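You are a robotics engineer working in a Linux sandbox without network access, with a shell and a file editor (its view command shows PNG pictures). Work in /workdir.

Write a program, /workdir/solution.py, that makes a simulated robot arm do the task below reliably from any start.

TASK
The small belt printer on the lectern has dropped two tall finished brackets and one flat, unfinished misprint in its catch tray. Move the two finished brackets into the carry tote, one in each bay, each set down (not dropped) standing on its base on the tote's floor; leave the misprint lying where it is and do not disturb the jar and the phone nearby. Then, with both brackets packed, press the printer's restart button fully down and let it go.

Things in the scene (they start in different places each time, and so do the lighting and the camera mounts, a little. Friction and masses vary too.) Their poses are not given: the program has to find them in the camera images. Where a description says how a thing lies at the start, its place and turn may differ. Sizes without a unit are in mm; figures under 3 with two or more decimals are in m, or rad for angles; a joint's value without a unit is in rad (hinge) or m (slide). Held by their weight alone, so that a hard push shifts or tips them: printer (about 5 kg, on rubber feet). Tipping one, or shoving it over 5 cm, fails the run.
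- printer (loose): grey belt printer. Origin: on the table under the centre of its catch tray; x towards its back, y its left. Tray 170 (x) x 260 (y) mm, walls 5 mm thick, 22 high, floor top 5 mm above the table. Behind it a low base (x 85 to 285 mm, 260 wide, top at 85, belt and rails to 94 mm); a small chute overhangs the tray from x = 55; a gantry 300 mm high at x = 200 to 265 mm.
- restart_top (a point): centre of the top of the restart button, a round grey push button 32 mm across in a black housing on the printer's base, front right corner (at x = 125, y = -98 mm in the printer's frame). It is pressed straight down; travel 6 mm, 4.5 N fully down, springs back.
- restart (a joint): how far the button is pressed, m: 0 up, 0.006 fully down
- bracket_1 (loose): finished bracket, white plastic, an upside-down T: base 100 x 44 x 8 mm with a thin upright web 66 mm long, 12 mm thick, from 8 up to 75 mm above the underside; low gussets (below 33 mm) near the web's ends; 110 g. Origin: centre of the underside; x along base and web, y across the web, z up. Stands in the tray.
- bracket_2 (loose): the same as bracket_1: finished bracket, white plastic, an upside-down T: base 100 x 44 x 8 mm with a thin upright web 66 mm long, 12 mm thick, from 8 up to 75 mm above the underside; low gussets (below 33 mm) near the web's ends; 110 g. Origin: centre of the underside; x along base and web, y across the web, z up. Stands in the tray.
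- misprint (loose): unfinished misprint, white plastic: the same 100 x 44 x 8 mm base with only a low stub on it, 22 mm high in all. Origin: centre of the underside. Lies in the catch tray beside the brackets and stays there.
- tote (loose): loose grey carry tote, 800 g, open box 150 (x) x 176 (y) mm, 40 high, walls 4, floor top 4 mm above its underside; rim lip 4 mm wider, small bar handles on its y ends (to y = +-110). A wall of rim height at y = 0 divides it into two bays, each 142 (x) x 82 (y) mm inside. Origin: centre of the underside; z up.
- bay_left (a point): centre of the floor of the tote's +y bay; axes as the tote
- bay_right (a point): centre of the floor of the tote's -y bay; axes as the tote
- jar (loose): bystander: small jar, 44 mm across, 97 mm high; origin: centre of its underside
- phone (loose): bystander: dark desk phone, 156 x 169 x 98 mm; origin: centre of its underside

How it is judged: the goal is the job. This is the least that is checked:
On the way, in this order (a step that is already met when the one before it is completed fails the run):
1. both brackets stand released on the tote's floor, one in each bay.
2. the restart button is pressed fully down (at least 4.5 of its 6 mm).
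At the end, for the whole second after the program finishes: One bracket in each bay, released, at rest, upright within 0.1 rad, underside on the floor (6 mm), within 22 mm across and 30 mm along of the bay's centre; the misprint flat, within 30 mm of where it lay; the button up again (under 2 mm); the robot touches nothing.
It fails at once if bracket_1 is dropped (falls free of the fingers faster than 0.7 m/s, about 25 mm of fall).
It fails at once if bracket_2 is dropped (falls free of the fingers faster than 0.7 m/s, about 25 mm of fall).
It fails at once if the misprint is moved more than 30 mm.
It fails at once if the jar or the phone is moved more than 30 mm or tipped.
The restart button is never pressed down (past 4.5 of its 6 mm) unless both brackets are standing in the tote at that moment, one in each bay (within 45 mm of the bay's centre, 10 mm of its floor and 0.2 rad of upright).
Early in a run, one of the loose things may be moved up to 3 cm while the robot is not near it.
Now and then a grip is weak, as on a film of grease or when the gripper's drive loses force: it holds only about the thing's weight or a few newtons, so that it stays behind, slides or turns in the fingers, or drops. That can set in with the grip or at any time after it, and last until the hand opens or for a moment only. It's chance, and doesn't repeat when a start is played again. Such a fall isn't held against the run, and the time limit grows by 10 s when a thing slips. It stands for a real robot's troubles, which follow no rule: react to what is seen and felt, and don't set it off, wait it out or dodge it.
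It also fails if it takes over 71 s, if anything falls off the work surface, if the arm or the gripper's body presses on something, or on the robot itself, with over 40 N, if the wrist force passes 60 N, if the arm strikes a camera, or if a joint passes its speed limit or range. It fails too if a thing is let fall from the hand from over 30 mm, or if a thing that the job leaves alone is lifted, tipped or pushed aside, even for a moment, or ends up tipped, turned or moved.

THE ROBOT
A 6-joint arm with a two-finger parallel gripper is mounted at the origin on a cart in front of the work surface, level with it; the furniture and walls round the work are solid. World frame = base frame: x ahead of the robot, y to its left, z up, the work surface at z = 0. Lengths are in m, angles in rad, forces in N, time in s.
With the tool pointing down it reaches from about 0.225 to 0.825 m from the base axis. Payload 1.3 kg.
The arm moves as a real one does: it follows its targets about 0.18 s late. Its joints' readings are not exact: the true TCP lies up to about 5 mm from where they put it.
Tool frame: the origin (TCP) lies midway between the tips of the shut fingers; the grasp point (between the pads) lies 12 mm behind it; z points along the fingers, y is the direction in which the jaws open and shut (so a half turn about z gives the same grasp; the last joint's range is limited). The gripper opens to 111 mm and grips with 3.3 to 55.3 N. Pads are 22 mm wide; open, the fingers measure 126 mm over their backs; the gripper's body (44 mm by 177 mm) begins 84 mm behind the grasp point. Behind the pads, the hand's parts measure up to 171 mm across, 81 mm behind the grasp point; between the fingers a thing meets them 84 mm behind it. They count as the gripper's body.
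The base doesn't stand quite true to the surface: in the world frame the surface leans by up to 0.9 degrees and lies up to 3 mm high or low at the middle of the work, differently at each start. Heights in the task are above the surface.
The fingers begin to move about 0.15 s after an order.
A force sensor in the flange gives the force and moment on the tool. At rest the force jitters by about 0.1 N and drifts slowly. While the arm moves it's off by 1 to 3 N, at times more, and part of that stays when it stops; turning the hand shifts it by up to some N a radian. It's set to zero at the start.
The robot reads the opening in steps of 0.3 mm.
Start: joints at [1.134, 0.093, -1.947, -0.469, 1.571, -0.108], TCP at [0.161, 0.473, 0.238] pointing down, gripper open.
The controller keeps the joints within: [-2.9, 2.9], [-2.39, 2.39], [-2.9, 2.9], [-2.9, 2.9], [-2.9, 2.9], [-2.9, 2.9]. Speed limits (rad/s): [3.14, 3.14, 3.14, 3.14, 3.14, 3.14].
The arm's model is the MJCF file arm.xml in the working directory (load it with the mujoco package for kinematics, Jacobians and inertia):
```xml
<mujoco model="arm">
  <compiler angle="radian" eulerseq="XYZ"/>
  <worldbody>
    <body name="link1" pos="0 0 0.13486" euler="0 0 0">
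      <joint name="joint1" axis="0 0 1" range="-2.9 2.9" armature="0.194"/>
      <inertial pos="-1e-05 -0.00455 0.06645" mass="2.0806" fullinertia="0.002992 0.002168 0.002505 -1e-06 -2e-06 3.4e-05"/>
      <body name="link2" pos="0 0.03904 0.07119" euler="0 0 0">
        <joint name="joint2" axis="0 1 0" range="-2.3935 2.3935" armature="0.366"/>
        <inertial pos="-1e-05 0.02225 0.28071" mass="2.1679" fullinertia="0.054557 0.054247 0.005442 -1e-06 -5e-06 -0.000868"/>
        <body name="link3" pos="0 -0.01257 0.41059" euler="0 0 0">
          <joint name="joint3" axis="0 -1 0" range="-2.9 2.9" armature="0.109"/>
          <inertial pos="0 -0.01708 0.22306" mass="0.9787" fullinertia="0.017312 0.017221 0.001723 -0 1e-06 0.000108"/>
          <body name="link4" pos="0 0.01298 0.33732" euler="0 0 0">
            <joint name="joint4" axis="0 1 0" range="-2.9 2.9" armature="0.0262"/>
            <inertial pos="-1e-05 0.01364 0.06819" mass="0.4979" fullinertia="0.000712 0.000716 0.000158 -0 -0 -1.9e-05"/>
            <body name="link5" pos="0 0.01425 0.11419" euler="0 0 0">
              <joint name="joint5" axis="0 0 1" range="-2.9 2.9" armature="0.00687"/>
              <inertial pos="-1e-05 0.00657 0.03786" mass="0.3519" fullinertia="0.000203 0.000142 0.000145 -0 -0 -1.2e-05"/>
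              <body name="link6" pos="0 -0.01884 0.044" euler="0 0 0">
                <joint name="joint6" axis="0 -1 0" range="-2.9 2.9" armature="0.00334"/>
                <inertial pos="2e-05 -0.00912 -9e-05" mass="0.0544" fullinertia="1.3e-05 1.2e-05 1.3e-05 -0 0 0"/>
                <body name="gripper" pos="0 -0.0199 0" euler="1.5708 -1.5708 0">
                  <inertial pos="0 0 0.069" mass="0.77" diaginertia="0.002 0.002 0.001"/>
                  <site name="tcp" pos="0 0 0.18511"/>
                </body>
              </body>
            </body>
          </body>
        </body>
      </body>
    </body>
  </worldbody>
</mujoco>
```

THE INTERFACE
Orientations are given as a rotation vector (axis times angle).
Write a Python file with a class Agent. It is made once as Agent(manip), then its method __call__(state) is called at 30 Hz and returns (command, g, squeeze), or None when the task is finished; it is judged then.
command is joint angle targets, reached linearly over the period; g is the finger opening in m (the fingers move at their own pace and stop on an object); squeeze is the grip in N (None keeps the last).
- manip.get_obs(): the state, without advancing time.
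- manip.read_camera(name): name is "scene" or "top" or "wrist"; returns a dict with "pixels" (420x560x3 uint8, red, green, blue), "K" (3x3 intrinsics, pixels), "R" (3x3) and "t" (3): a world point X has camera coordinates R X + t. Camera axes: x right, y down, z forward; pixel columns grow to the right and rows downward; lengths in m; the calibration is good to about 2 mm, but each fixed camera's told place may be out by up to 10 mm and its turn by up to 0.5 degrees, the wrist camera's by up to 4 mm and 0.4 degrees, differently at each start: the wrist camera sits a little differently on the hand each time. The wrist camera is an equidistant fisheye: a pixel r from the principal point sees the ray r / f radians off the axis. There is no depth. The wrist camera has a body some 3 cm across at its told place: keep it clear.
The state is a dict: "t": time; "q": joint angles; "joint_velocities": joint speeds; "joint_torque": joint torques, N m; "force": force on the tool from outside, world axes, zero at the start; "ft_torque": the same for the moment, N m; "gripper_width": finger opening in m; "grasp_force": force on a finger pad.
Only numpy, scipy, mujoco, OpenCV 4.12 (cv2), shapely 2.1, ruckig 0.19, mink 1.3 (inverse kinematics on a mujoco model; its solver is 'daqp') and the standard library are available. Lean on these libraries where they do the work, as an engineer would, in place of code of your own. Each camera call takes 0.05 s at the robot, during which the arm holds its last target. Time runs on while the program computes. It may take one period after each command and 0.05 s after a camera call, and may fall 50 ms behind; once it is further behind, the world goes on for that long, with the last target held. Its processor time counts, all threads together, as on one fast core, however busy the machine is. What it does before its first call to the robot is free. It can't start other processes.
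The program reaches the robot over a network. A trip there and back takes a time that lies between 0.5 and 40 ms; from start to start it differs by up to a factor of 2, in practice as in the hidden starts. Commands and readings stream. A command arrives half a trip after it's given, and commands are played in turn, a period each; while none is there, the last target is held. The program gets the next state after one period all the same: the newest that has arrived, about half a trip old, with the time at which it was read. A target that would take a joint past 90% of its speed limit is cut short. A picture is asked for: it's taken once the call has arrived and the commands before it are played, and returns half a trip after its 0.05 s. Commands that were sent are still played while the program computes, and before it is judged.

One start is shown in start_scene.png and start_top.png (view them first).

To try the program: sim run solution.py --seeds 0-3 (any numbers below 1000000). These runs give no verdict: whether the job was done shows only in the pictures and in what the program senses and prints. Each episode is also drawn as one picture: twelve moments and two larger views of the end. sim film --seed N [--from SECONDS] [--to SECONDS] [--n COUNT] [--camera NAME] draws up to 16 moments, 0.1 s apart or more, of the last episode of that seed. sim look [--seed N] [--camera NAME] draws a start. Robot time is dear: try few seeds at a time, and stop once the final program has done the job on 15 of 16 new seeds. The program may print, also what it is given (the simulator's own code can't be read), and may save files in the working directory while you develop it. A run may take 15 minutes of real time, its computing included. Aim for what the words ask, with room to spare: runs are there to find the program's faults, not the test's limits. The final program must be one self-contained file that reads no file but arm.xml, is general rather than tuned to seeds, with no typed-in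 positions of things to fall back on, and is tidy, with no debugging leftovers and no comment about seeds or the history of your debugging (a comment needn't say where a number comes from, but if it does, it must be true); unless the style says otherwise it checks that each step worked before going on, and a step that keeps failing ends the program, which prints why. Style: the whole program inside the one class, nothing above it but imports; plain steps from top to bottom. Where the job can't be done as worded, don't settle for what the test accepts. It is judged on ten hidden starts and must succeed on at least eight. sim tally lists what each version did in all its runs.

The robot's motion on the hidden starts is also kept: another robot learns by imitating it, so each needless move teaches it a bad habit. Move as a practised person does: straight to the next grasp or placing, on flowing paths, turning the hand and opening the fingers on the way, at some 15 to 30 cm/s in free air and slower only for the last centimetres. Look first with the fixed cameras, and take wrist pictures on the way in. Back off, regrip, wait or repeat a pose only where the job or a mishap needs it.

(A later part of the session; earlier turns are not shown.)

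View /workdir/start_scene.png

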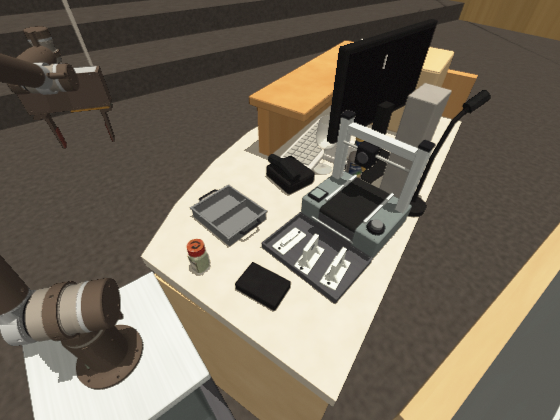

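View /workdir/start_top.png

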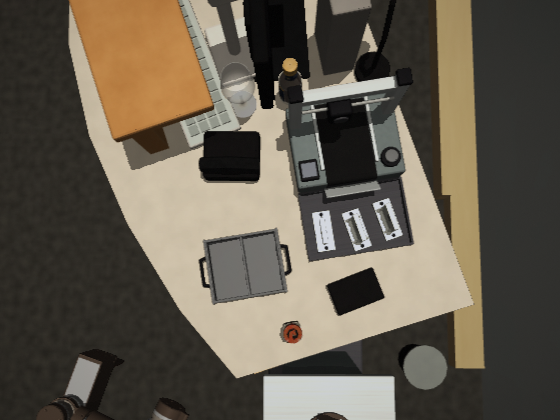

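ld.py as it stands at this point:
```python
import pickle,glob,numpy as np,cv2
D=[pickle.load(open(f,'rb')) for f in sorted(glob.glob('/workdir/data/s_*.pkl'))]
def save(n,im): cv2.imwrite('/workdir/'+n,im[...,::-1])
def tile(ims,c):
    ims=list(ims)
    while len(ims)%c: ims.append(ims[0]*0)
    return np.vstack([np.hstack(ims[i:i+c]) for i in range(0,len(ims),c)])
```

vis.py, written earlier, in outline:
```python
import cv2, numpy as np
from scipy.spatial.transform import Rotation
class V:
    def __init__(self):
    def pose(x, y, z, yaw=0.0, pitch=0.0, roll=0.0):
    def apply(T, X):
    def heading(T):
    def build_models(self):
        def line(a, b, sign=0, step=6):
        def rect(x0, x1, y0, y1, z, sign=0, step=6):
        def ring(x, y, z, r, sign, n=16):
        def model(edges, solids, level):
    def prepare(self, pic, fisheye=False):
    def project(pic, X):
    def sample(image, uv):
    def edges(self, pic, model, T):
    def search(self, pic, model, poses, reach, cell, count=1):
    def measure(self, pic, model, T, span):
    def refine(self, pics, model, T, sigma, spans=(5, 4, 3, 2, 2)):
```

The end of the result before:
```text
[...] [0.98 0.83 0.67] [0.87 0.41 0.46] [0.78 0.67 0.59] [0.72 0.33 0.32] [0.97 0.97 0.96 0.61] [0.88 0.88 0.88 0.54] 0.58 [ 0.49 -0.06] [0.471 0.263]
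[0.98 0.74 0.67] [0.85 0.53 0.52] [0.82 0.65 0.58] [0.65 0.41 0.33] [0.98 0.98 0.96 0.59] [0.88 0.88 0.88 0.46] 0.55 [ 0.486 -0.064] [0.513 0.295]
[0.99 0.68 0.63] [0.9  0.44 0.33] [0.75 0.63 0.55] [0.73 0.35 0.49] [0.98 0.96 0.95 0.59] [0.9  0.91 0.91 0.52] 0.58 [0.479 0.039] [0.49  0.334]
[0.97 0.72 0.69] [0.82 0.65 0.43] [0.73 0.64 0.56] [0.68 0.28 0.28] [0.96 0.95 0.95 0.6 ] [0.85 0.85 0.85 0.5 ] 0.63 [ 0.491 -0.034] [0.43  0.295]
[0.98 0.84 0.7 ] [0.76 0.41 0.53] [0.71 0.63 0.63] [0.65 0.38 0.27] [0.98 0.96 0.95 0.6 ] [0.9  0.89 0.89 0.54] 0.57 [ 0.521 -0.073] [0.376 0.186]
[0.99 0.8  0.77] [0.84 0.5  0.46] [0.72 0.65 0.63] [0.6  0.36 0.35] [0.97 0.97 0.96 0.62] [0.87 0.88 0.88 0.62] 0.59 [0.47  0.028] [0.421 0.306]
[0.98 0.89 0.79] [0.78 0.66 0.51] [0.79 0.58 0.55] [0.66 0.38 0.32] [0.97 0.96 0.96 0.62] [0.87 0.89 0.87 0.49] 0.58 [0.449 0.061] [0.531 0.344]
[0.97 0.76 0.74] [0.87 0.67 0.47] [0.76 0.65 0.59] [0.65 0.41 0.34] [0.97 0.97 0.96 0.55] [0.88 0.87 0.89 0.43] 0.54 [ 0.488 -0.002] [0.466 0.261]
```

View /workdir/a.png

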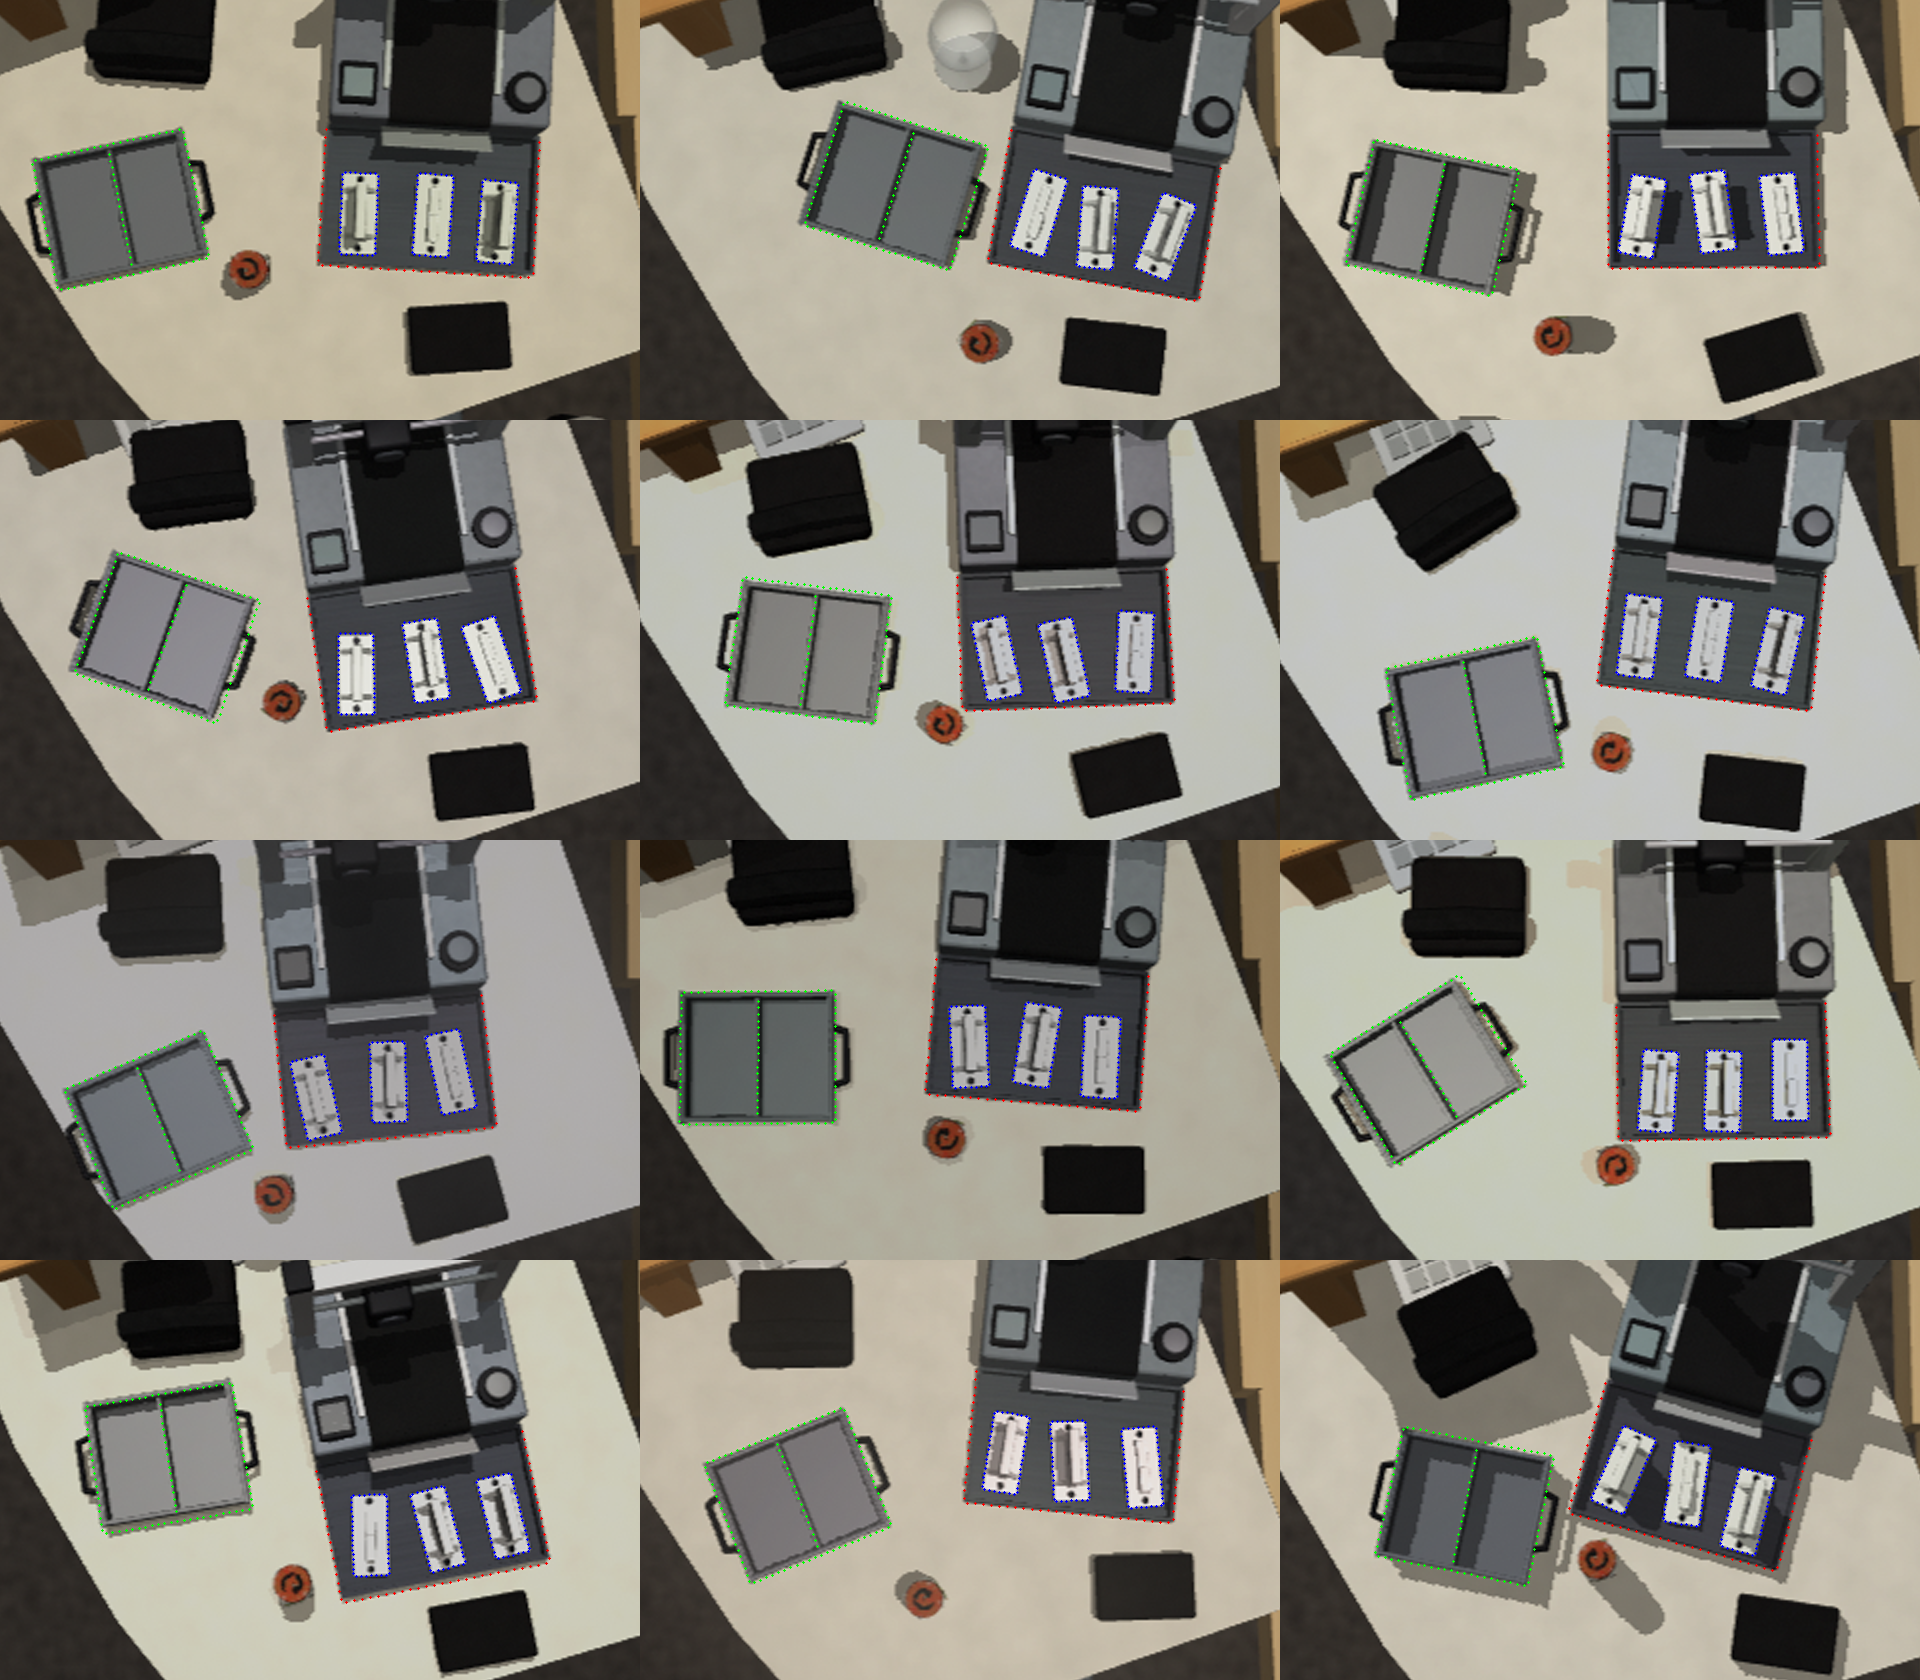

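```bash
cd /workdir; cat > k.py <<'E'
from ld import *; import mujoco
m=mujoco.MjModel.from_xml_path('arm.xml'); dd=mujoco.MjData(m)
for d in D[:5]:
    dd.qpos[:]=d['st']['q']; mujoco.mj_kinematics(m,dd); R=dd.site_xmat[0].reshape(3,3); p=dd.site_xpos[0]
    c=d['wrist']; print(p.round(4),(R.T@(-c['R'].T@c['t']-p)).round(4),(c['R']@R).round(4).tolist())
print(R.round(3))
save('a.png',tile([d['wrist']['pixels'] for d in D[:9]],3))
E
python k.py; python -c "
import ruckig,mink;print(dir(ruckig));print([x for x in dir(mink) if x[0]!='_'])"
for g in egl osmesa; do MUJOCO_GL=$g python -c "
import mujoco;m=mujoco.MjModel.from_xml_path('arm.xml');r=mujoco.Renderer(m);print('ok')" 2>&1 | tail -1; done
```

View /workdir/a.png

```text
[0.1562 0.4702 0.2339] [ 0.0659 -0.0221 -0.1648] [[-0.0003, 1.0, 0.0014], [-0.9721, 0.0, -0.2345], [-0.2345, -0.0014, 0.9721]]
[0.1584 0.4694 0.2339] [ 0.0659 -0.0221 -0.1647] [[-0.0003, 1.0, 0.0013], [-0.9721, 0.0, -0.2345], [-0.2345, -0.0014, 0.9721]]
[0.159  0.4692 0.2339] [ 0.0659 -0.0221 -0.1648] [[-0.0003, 1.0, 0.0014], [-0.9721, 0.0, -0.2345], [-0.2345, -0.0014, 0.9721]]
[0.1636 0.4699 0.2368] [ 0.0659 -0.0221 -0.1649] [[-0.0003, 1.0, 0.0013], [-0.9722, 0.0, -0.2343], [-0.2343, -0.0013, 0.9722]]
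[0.1578 0.4696 0.2338] [ 0.0659 -0.0221 -0.1648] [[-0.0003, 1.0, 0.0013], [-0.9721, 0.0, -0.2345], [-0.2345, -0.0014, 0.9721]]
[[ 0.322  0.947 -0.012]
 [ 0.947 -0.322 -0.013]
 [-0.016 -0.007 -1.   ]]
AttributeError: 'NoneType' object has no attribute 'eglQueryString'
AttributeError: 'NoneType' object has no attribute 'glGetError'
Traceback (most recent call last):
  File "<string>", line 2, in <module>
    import ruckig,mink;print(dir(ruckig));print([x for x in dir(mink) if x[0]!='_'])
    ^^^^^^^^^^^^^^^^^^
ImportError: libstdc++.so.6: cannot open shared object file: No such file or directory
```

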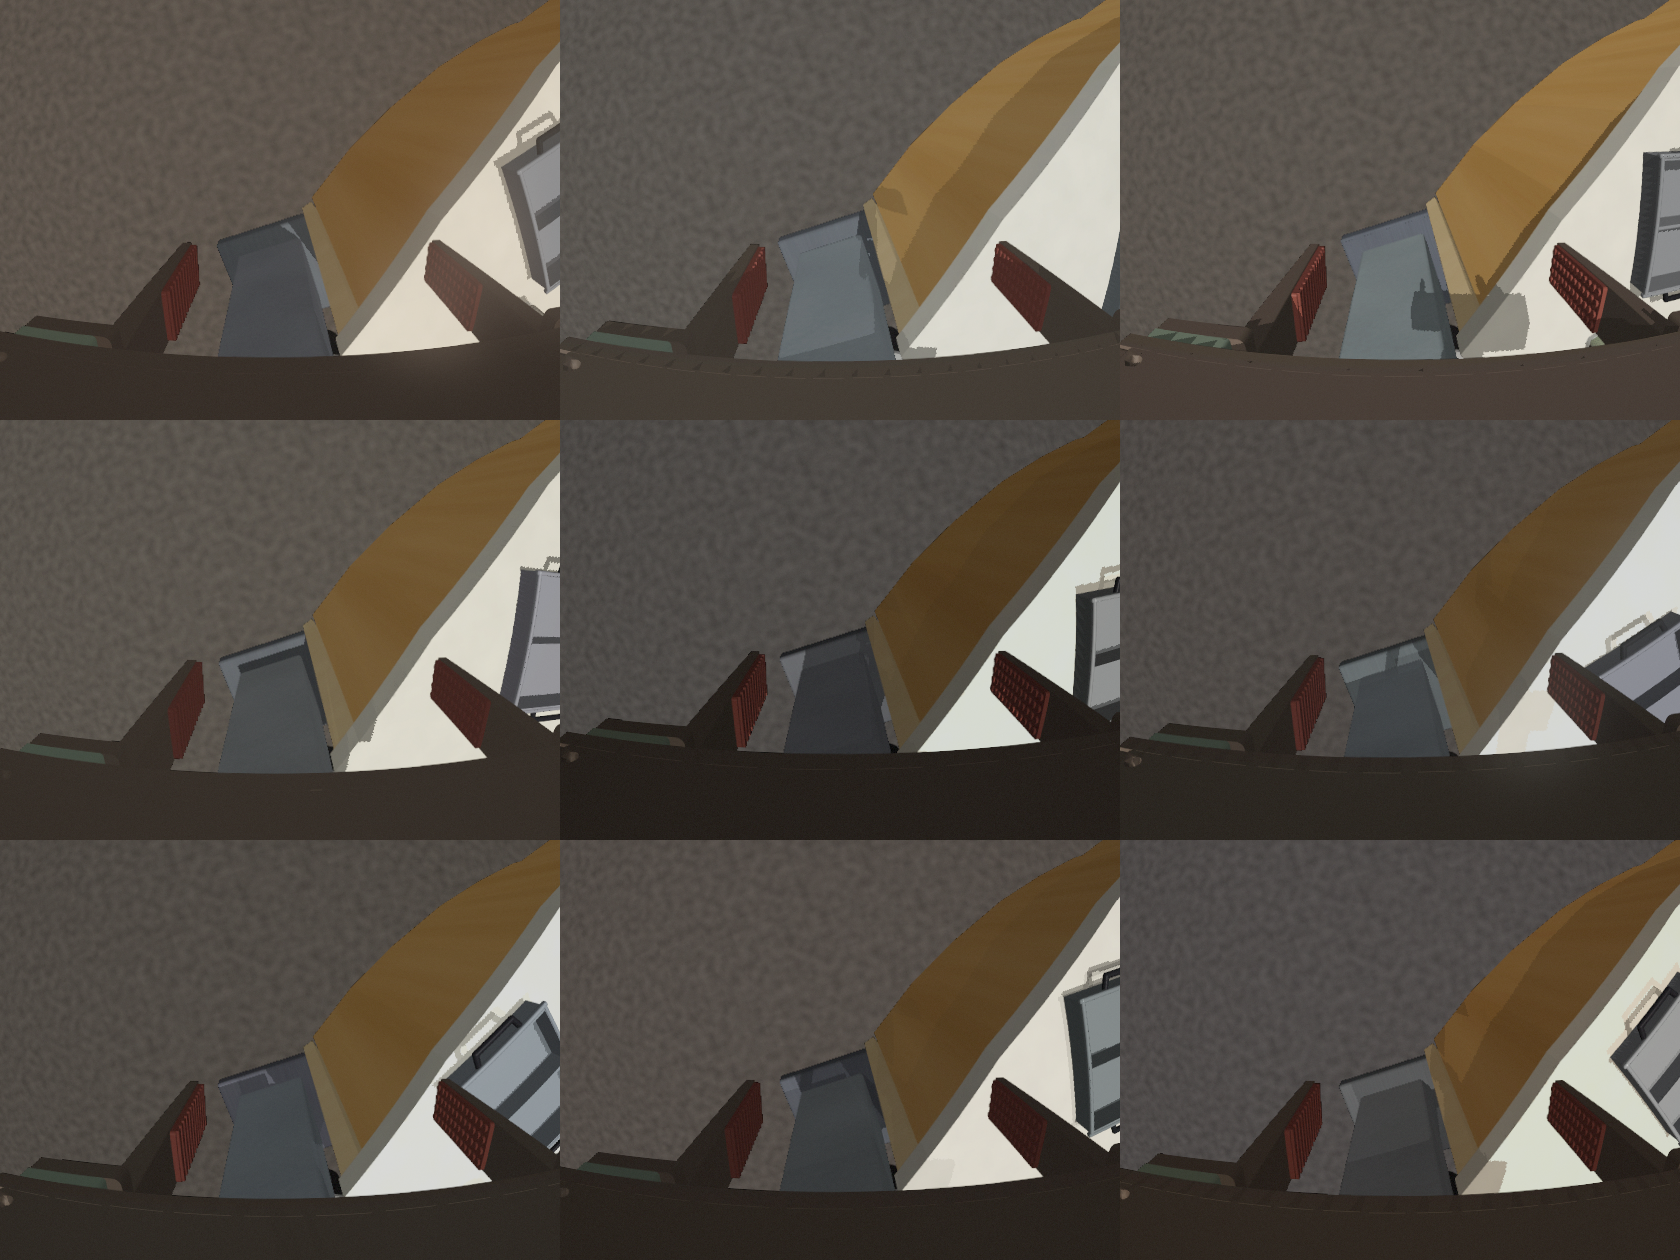

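```bash
cd /workdir; python -c "
import mink;print('mink ok')"; python -c "
import numpy,scipy.linalg,cv2,mujoco,shapely,ruckig;print('ok')"; cat > imp.py <<'E'
class Agent:
    def __init__(s,m):
        for n in ('ruckig','mink','daqp'):
            try: __import__(n); print(n,'ok')
            except Exception as e: print(n,e)
    def __call__(s,st): return None
E
mv imp.py imptest.py; sim run imptest.py --seeds 0
```

```text
mink ok
ok
seed 0: ran (1.3 s)
  peaks (forces smoothed over 0.04 s; joint_speed as a share of its limit): {'wrist_N': 0.05, 'joint_speed': 0.0}
  printed:
    ruckig ok
    mink ok
    daqp ok
1 run
```

```bash
cd /workdir; cat > mot.py <<'E'
import mink, mujoco, ruckig
class M(V):
    DT=1/30
    def __init__(self, manip):
        V.__init__(self)
        self.manip = manip
        arm = mujoco.MjModel.from_xml_path("arm.xml")
        self.arm = mink.Configuration(arm); self.sensed = mink.Configuration(arm)
        self.tcp_task = mink.FrameTask("tcp", "site", 1.0, 0.3)
        self.steps = self.job(); self.log=[]; self.pics=[]
    def __call__(self, state):
        self.state = state
        try: next(self.steps)
        except StopIteration: return None
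        for otg, now, out in self.axes:
            otg.update(now, out); out.pass_to_input(now)
        x, y, yaw, pitch, roll = self.across.current_position
        self.tcp_task.set_target(mink.SE3.from_matrix(self.pose(x, y, self.height.current_position[0], yaw, pitch, roll) @ np.diag([1, -1, -1, 1])))
        for _ in range(2):
            self.arm.integrate_inplace(mink.solve_ik(self.arm, [self.tcp_task], self.DT, "daqp", 1e-6), self.DT)
        self.log.append([state['t'],x,y,self.height.current_position[0],*self.hand()[:3,3],*state['force'],state['gripper_width'],state['grasp_force']])
        return self.arm.q, self.opening, 30
    def hand(self):
        self.sensed.update(self.state["q"])
        return self.sensed.get_transform_frame_to_world("tcp", "site").as_matrix() @ np.diag([1, -1, -1, 1])
    def start(self):
        self.arm.update(self.state["q"]); T=self.hand()
        self.axes=[(ruckig.Ruckig(n,self.DT),ruckig.InputParameter(n),ruckig.OutputParameter(n)) for n in (5,1)]
        self.across,self.height=self.axes[0][1],self.axes[1][1]
        self.across.current_position=self.across.target_position=[*T[:2,3],*Rotation.from_matrix(T[:3,:3]).as_euler("ZYX")]
        self.height.current_position=self.height.target_position=[T[2,3]]
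        self.across.max_velocity=[.22,.22,1.2,1,1]; self.across.max_acceleration=[.7,.7,4,4,4]; self.across.max_jerk=[4,4,20,20,20]
        self.across.synchronization=ruckig.Synchronization.Phase
        self.height.max_velocity=[.2]; self.height.max_acceleration=[.8]; self.height.max_jerk=[5]
    def go(self,x,y,z,yaw,pitch=0):
        self.across.target_position=[x,y,yaw,pitch,0]; self.height.target_position=[z]
        while np.abs(np.array(self.across.current_position)-self.across.target_position).max()>1e-5 or abs(self.height.current_position[0]-z)>1e-5: yield
        for _ in range(15): yield
    def snap(self,n='wrist'):
        self.pics.append((n,self.manip.read_camera(n),self.state,self.manip.get_obs()))
class Agent(M):
    def job(self):
        import pickle,time
        self.start(); self.opening=.05
        top=self.prepare(self.manip.read_camera('top')); v=self; fl=[.02,.02,1e-4,1e-4,1e-4,.2]
        self.snap('top'); self.snap('scene'); self.snap()
        P=max([v.refine([top],v.printer,T,fl) for s,T in v.search(top,v.printer,[v.pose(.52,0,0,a) for a in np.arange(-.9,.91,.06)],(.3,.5),.006,3)],key=lambda x:x[0])[1]
        T=max([v.refine([top],v.tote,T,fl) for s,T in v.search(top,v.tote,[v.pose(.52,0,0,a) for a in np.arange(-1.57,1.57,.07)],(.3,.5),.006,3)],key=lambda x:x[0])[1]
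        yield
        for F,p,pitch in [(T,(0,0,.14),0),(T,(-.02,-.08,.11),0),(P,(-.02,.08,.14),0),(P,(-.02,-.08,.14),0),(P,(.06,0,.17),-.22),(P,(.12,-.098,.16),-.22)]:
            if pitch: self.opening=0
            yield from self.go(*self.apply(F,p),self.heading(F),pitch)
            self.snap()
        self.snap('scene')
        pickle.dump(dict(P=P,T=T,pics=self.pics,log=np.array(self.log)),open('/workdir/data/v_%d.pkl'%time.time_ns(),'wb'))
E
cat vis.py mot.py > survey.py; sim run survey.py --seeds 0-1; python -c "
from ld import *
S=[pickle.load(open(f,'rb')) for f in sorted(glob.glob('data/v_*'))]
save('a.png',tile([p[1]['pixels'] for s in S for p in s['pics'][3:9]],3))
np.set_printoptions(precision=4,suppress=True,linewidth=150);print(S[0]['log'][:130:4])"
```

View /workdir/a.png

```text
seed 0: ran (12.45 s, 0.33 s of it while the program computed)
  peaks (forces smoothed over 0.04 s; joint_speed as a share of its limit): {'wrist_N': 2.11, 'joint_speed': 0.21}
seed 1: ran (12.59 s, 0.3 s of it while the program computed)
  peaks (forces smoothed over 0.04 s; joint_speed as a share of its limit): {'wrist_N': 1.91, 'joint_speed': 0.2}
seed 0 drawn, picture: /workdir/pics/film_23_0.png
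seed 1 drawn, picture: /workdir/pics/film_23_1.png
2 run
[[ 0.      0.1562  0.4702  0.2339  0.1562  0.4702  0.2339  0.      0.      0.      0.1112  0.    ]
 [ 0.65    0.1578  0.4695  0.2319  0.1562  0.4701  0.2339  0.0396  0.1825  0.0247  0.1112  0.    ]
 [ 0.7833  0.1684  0.4653  0.2191  0.1558  0.4697  0.2333 -0.0874  0.372  -0.0625  0.1001  0.    ]
 [ 0.9167  0.1909  0.4564  0.1949  0.1605  0.4681  0.2292 -1.2965  0.9353  1.1356  0.0796  0.    ]
 [ 1.05    0.2197  0.4449  0.1684  0.1763  0.4619  0.2113 -1.9097 -0.2231  1.3985  0.0584  0.    ]
 [ 1.1833  0.2491  0.4333  0.1479  0.2012  0.4525  0.187  -2.3573 -0.0984 -0.5716  0.0504  0.    ]
 [ 1.3167  0.2784  0.4216  0.1404  0.2293  0.4412  0.1635 -1.0622 -0.4989  1.2951  0.0501  0.    ]
 [ 1.45    0.3077  0.41    0.14    0.2582  0.4295  0.149   0.1343  0.7162 -1.1501  0.0501  0.    ]
 [ 1.5833  0.3371  0.3983  0.14    0.285   0.4153  0.1409 -2.5914  0.5674 -1.9352  0.0501  0.    ]
 [ 1.7167  0.3664  0.3867  0.14    0.314   0.4038  0.1395 -3.2747 -0.9459 -0.4079  0.0501  0.    ]
 [ 1.85    0.3957  0.375   0.14    0.344   0.3932  0.14   -2.0305  0.2157  2.7275  0.0501  0.    ]
 [ 1.9833  0.4251  0.3634  0.14    0.3731  0.3817  0.1398 -3.8258 -0.6306  0.5179  0.0501  0.    ]
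 [ 2.1167  0.4529  0.3523  0.14    0.4024  0.3703  0.1398 -4.2892 -0.1021 -0.5565  0.0501  0.    ]
 [ 2.25    0.4718  0.3448  0.14    0.4311  0.359   0.1398 -2.1086  0.5375 -0.7737  0.0501  0.    ]
 [ 2.3833  0.4788  0.342   0.14    0.4565  0.3476  0.1398 -3.9831  0.5862  0.4402  0.0501  0.    ]
 [ 2.5167  0.4793  0.3418  0.14    0.475   0.3378  0.1401 -3.6662 -1.6008  0.8661  0.0501  0.    ]
 [ 2.65    0.4793  0.3418  0.14    0.477   0.3415  0.1399 -4.5023  0.0142  0.3643  0.0501  0.    ]
 [ 2.7833  0.4793  0.3418  0.14    0.4774  0.3434  0.1399 -4.7478  0.022   0.0754  0.0501  0.    ]
 [ 2.9167  0.4793  0.3418  0.14    0.4777  0.3436  0.1399 -4.935  -0.1689 -0.2315  0.0501  0.    ]
 [ 3.1083  0.4793  0.3416  0.1398  0.4777  0.3439  0.1399 -4.955  -0.2305 -0.2748  0.0501  0.    ]
 [ 3.2417  0.479   0.3365  0.1336  0.4777  0.3441  0.1399 -5.1411  0.6368 -0.4001  0.0501  0.    ]
 [ 3.375   0.4782  0.32    0.1204  0.4806  0.3418  0.1395 -4.7431  0.6383  0.2669  0.0501  0.    ]
 [ 3.5083  0.477   0.296   0.1111  0.4802  0.3304  0.1294 -5.7218  0.6936  0.0992  0.0501  0.    ]
 [ 3.6417  0.4759  0.2737  0.11    0.4794  0.3104  0.117  -3.4375 -0.0702 -1.292   0.0501  0.    ]
 [ 3.775   0.4753  0.2617  0.11    0.4771  0.2867  0.1066 -4.4136  0.5433 -0.9275  0.0501  0.    ]
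 [ 3.9083  0.4752  0.2595  0.11    0.4782  0.2669  0.1069 -5.8999 -0.0776 -0.2337  0.0501  0.    ]
 [ 4.0417  0.4752  0.2595  0.11    0.4777  0.2589  0.1085 -4.7271  0.6036 -0.2442  0.0501  0.    ]
 [ 4.175   0.4752  0.2595  0.11    0.4749  0.2613  0.1095 -4.2068 -0.3897 -0.0976  0.0501  0.    ]
 [ 4.3083  0.4752  0.2595  0.11    0.4733  0.2635  0.1099 -4.7593  0.7536 -0.2113  0.0501  0.    ]
 [ 4.4417  0.4751  0.2595  0.11    0.4747  0.2603  0.11   -4.8432 -0.565  -0.2136  0.0501  0.    ]
 [ 4.6333  0.4746  0.2564  0.1138  0.4751  0.2595  0.11   -4.4149 -0.1538 -0.3685  0.0501  0.    ]
 [ 4.7667  0.4741  0.2428  0.1262  0.4748  0.2593  0.1121 -4.308   0.1555 -0.289   0.0501  0.    ]
 [ 4.9     0.4735  0.2179  0.1375  0.4742  0.2511  0.12   -5.0865  0.8659 -0.411   0.0501  0.    ]]
```

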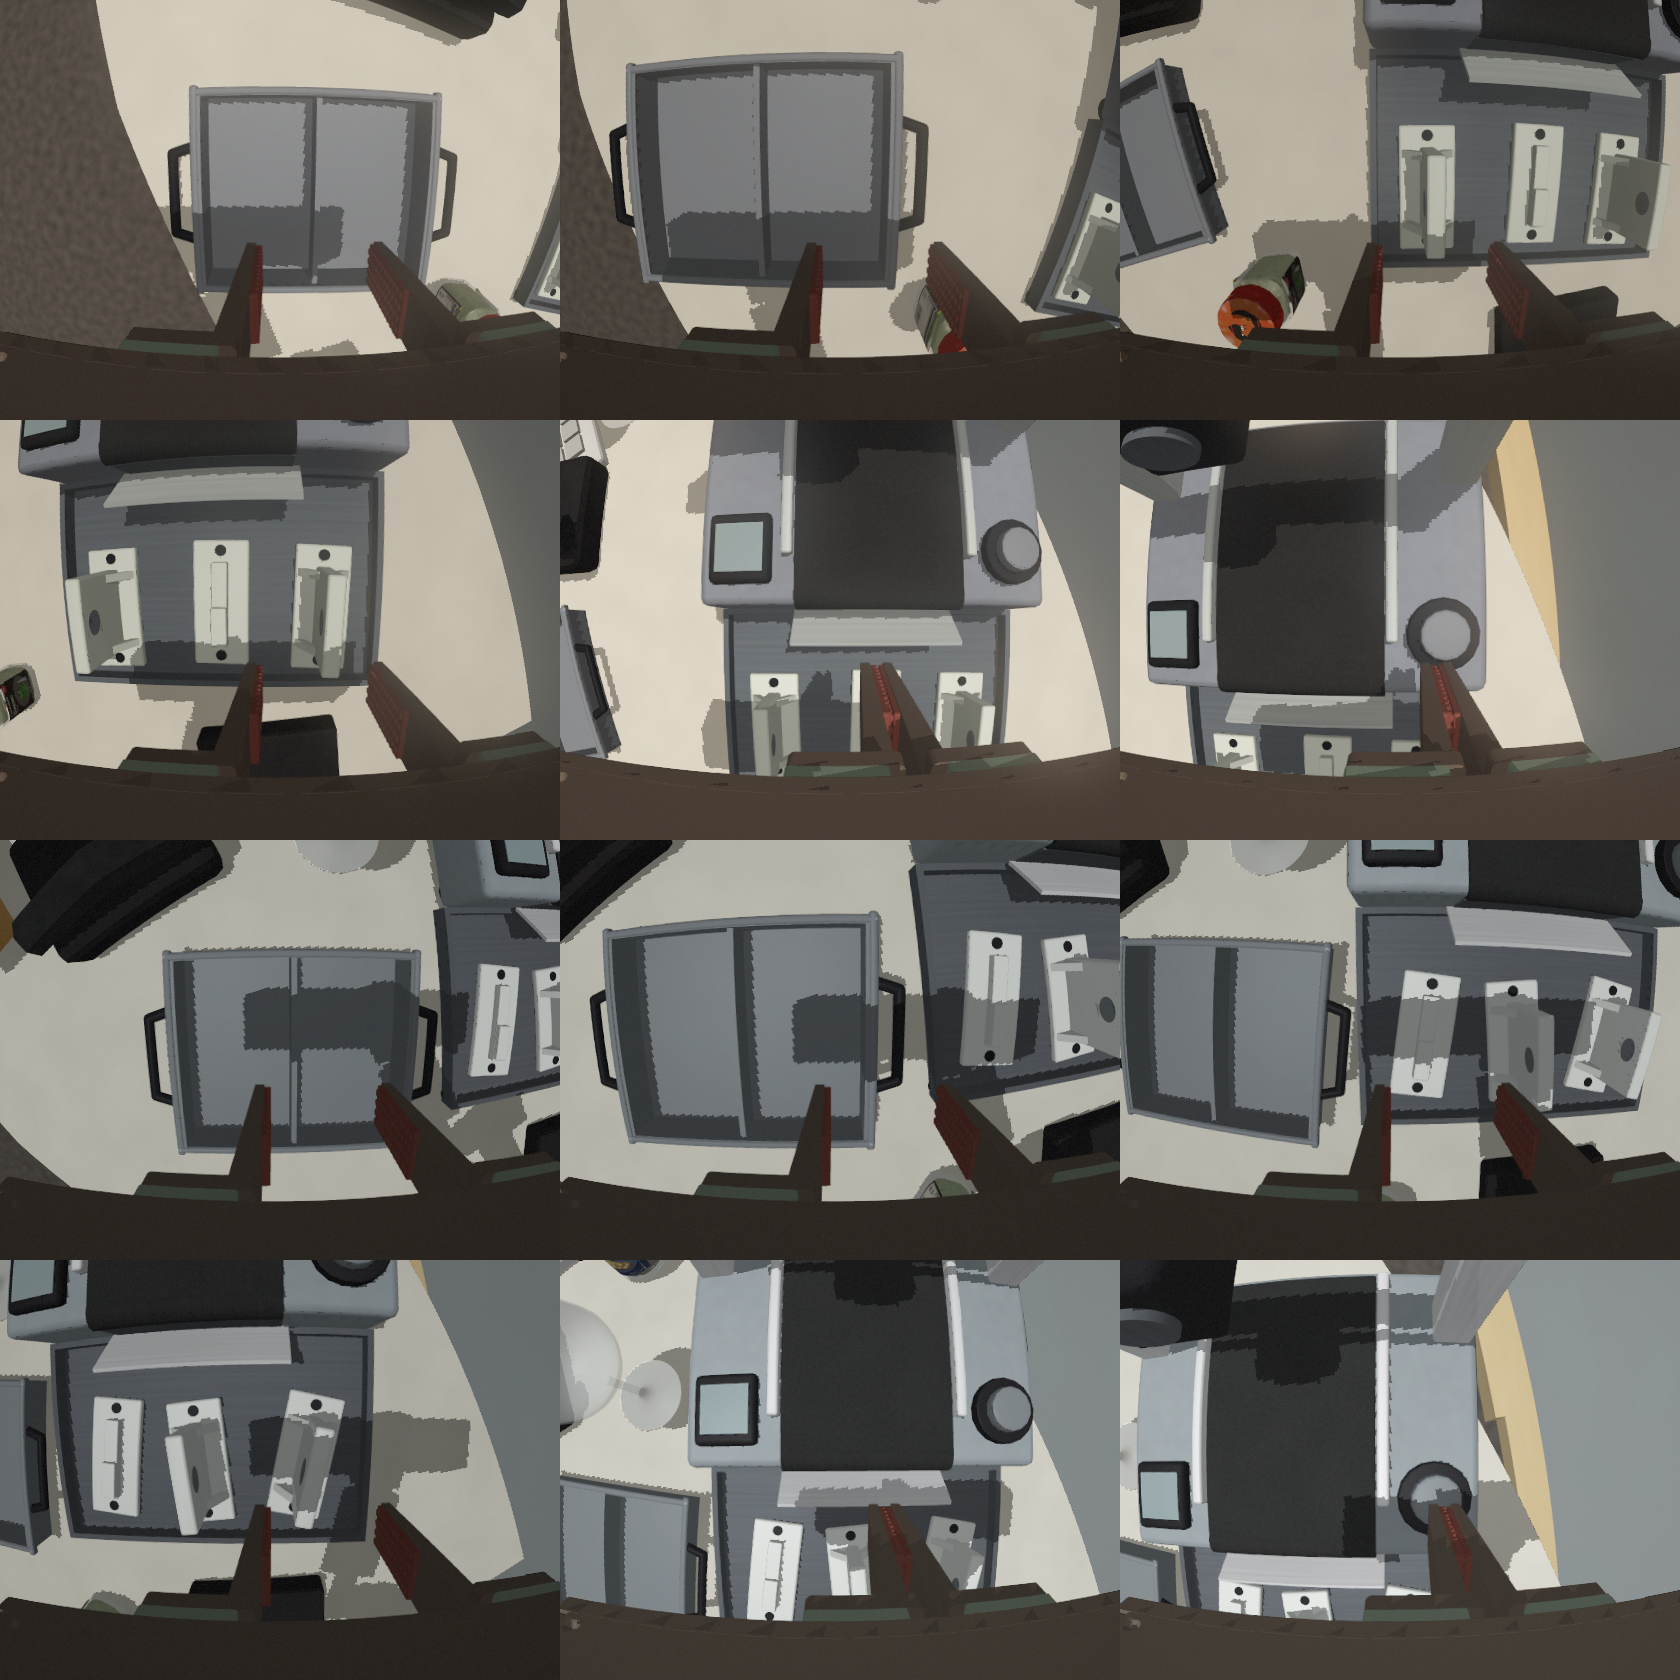

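```bash
cd /workdir; cat > t2.py <<'E'
from ld import *; from vis import *
v=V(); S=[pickle.load(open(f,'rb')) for f in sorted(glob.glob('data/v_*'))]
np.set_printoptions(precision=4,suppress=True,linewidth=150)
def ortho(p,T,z,x0,x1,y0,y1,k=3):
    X,Y=np.meshgrid(np.arange(x1,x0,-1/k),np.arange(y1,y0,-1/k),indexing='ij')
    im=v.sample(p['pixels'],v.project(p,v.apply(T,np.dstack([X,Y,0*X+z])/1000)))
    im=(255*(im/255)**.7).astype(np.uint8)
    for x in range(x0,x1,20):
        for y in range(y0,y1,20): cv2.circle(im,((y1-y)*k,(x1-x)*k),1,(255,0,0),-1)
        cv2.putText(im,str(x),(0,(x1-x)*k),0,.35,(255,255,0))
    for y in range(y0,y1,20): cv2.putText(im,str(y),((y1-y)*k,10),0,.35,(255,255,0))
    return im
sg=[.02,.02,.005,.01,.01,.2]
ims=[];ims2=[]
for s in S:
    W=[v.prepare(p[1],True) for p in s['pics'][3:9]]
    for name,m,T0,idx in (('tote',v.tote,s['T'],(0,1)),('pr',v.printer,s['P'],(2,3))):
        for i in idx:
            sc,T=v.search(W[i],m,[T0@v.pose(0,0,0,a) for a in (-.03,0,.03)],.04,.003)[0]
            sc,T=v.refine([W[i]],m,T,sg); print(name,i,round(sc,2),T[:3,3]-T0[:3,3],T[2,:2],v.heading(T)-v.heading(T0))
        sc,T=v.refine([W[i] for i in idx],m,T,sg)
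        if name=='tote': ims+=[ortho(W[i],T,34,-100,100,-120,120) for i in idx]
        else: ims2+=[ortho(W[i],T,94,40,220,-140,140) for i in (4,5)]
save('a.png',tile(ims,2)); save('b.png',tile(ims2,2))
E
python t2.py
```

View /workdir/a.png

View /workdir/b.png

```text
tote 0 0.63 [ 0.0087 -0.003  -0.0036] [ 0.0006 -0.0014] -0.0030074982747459733
tote 1 0.53 [ 0.0107 -0.0091 -0.0028] [-0.0004  0.0017] -0.0028875398050160206
pr 2 0.61 [ 0.0104 -0.0089 -0.0019] [-0.001   0.0005] 0.0022061543073337297
pr 3 0.78 [ 0.0108 -0.0075 -0.0015] [-0.0012 -0.0004] -0.00014635840907960274
tote 0 0.57 [-0.0044  0.009   0.0009] [-0.0009  0.0023] 0.01563570677814985
tote 1 0.62 [-0.0041  0.0086 -0.0003] [ 0.0012 -0.0015] 0.009818544241928573
pr 2 0.61 [-0.0018  0.0015  0.0022] [0.001  0.0007] 0.012653684600119508
pr 3 0.82 [-0.0028 -0.0005  0.001 ] [0.0005 0.0019] 0.01009981628684209
```

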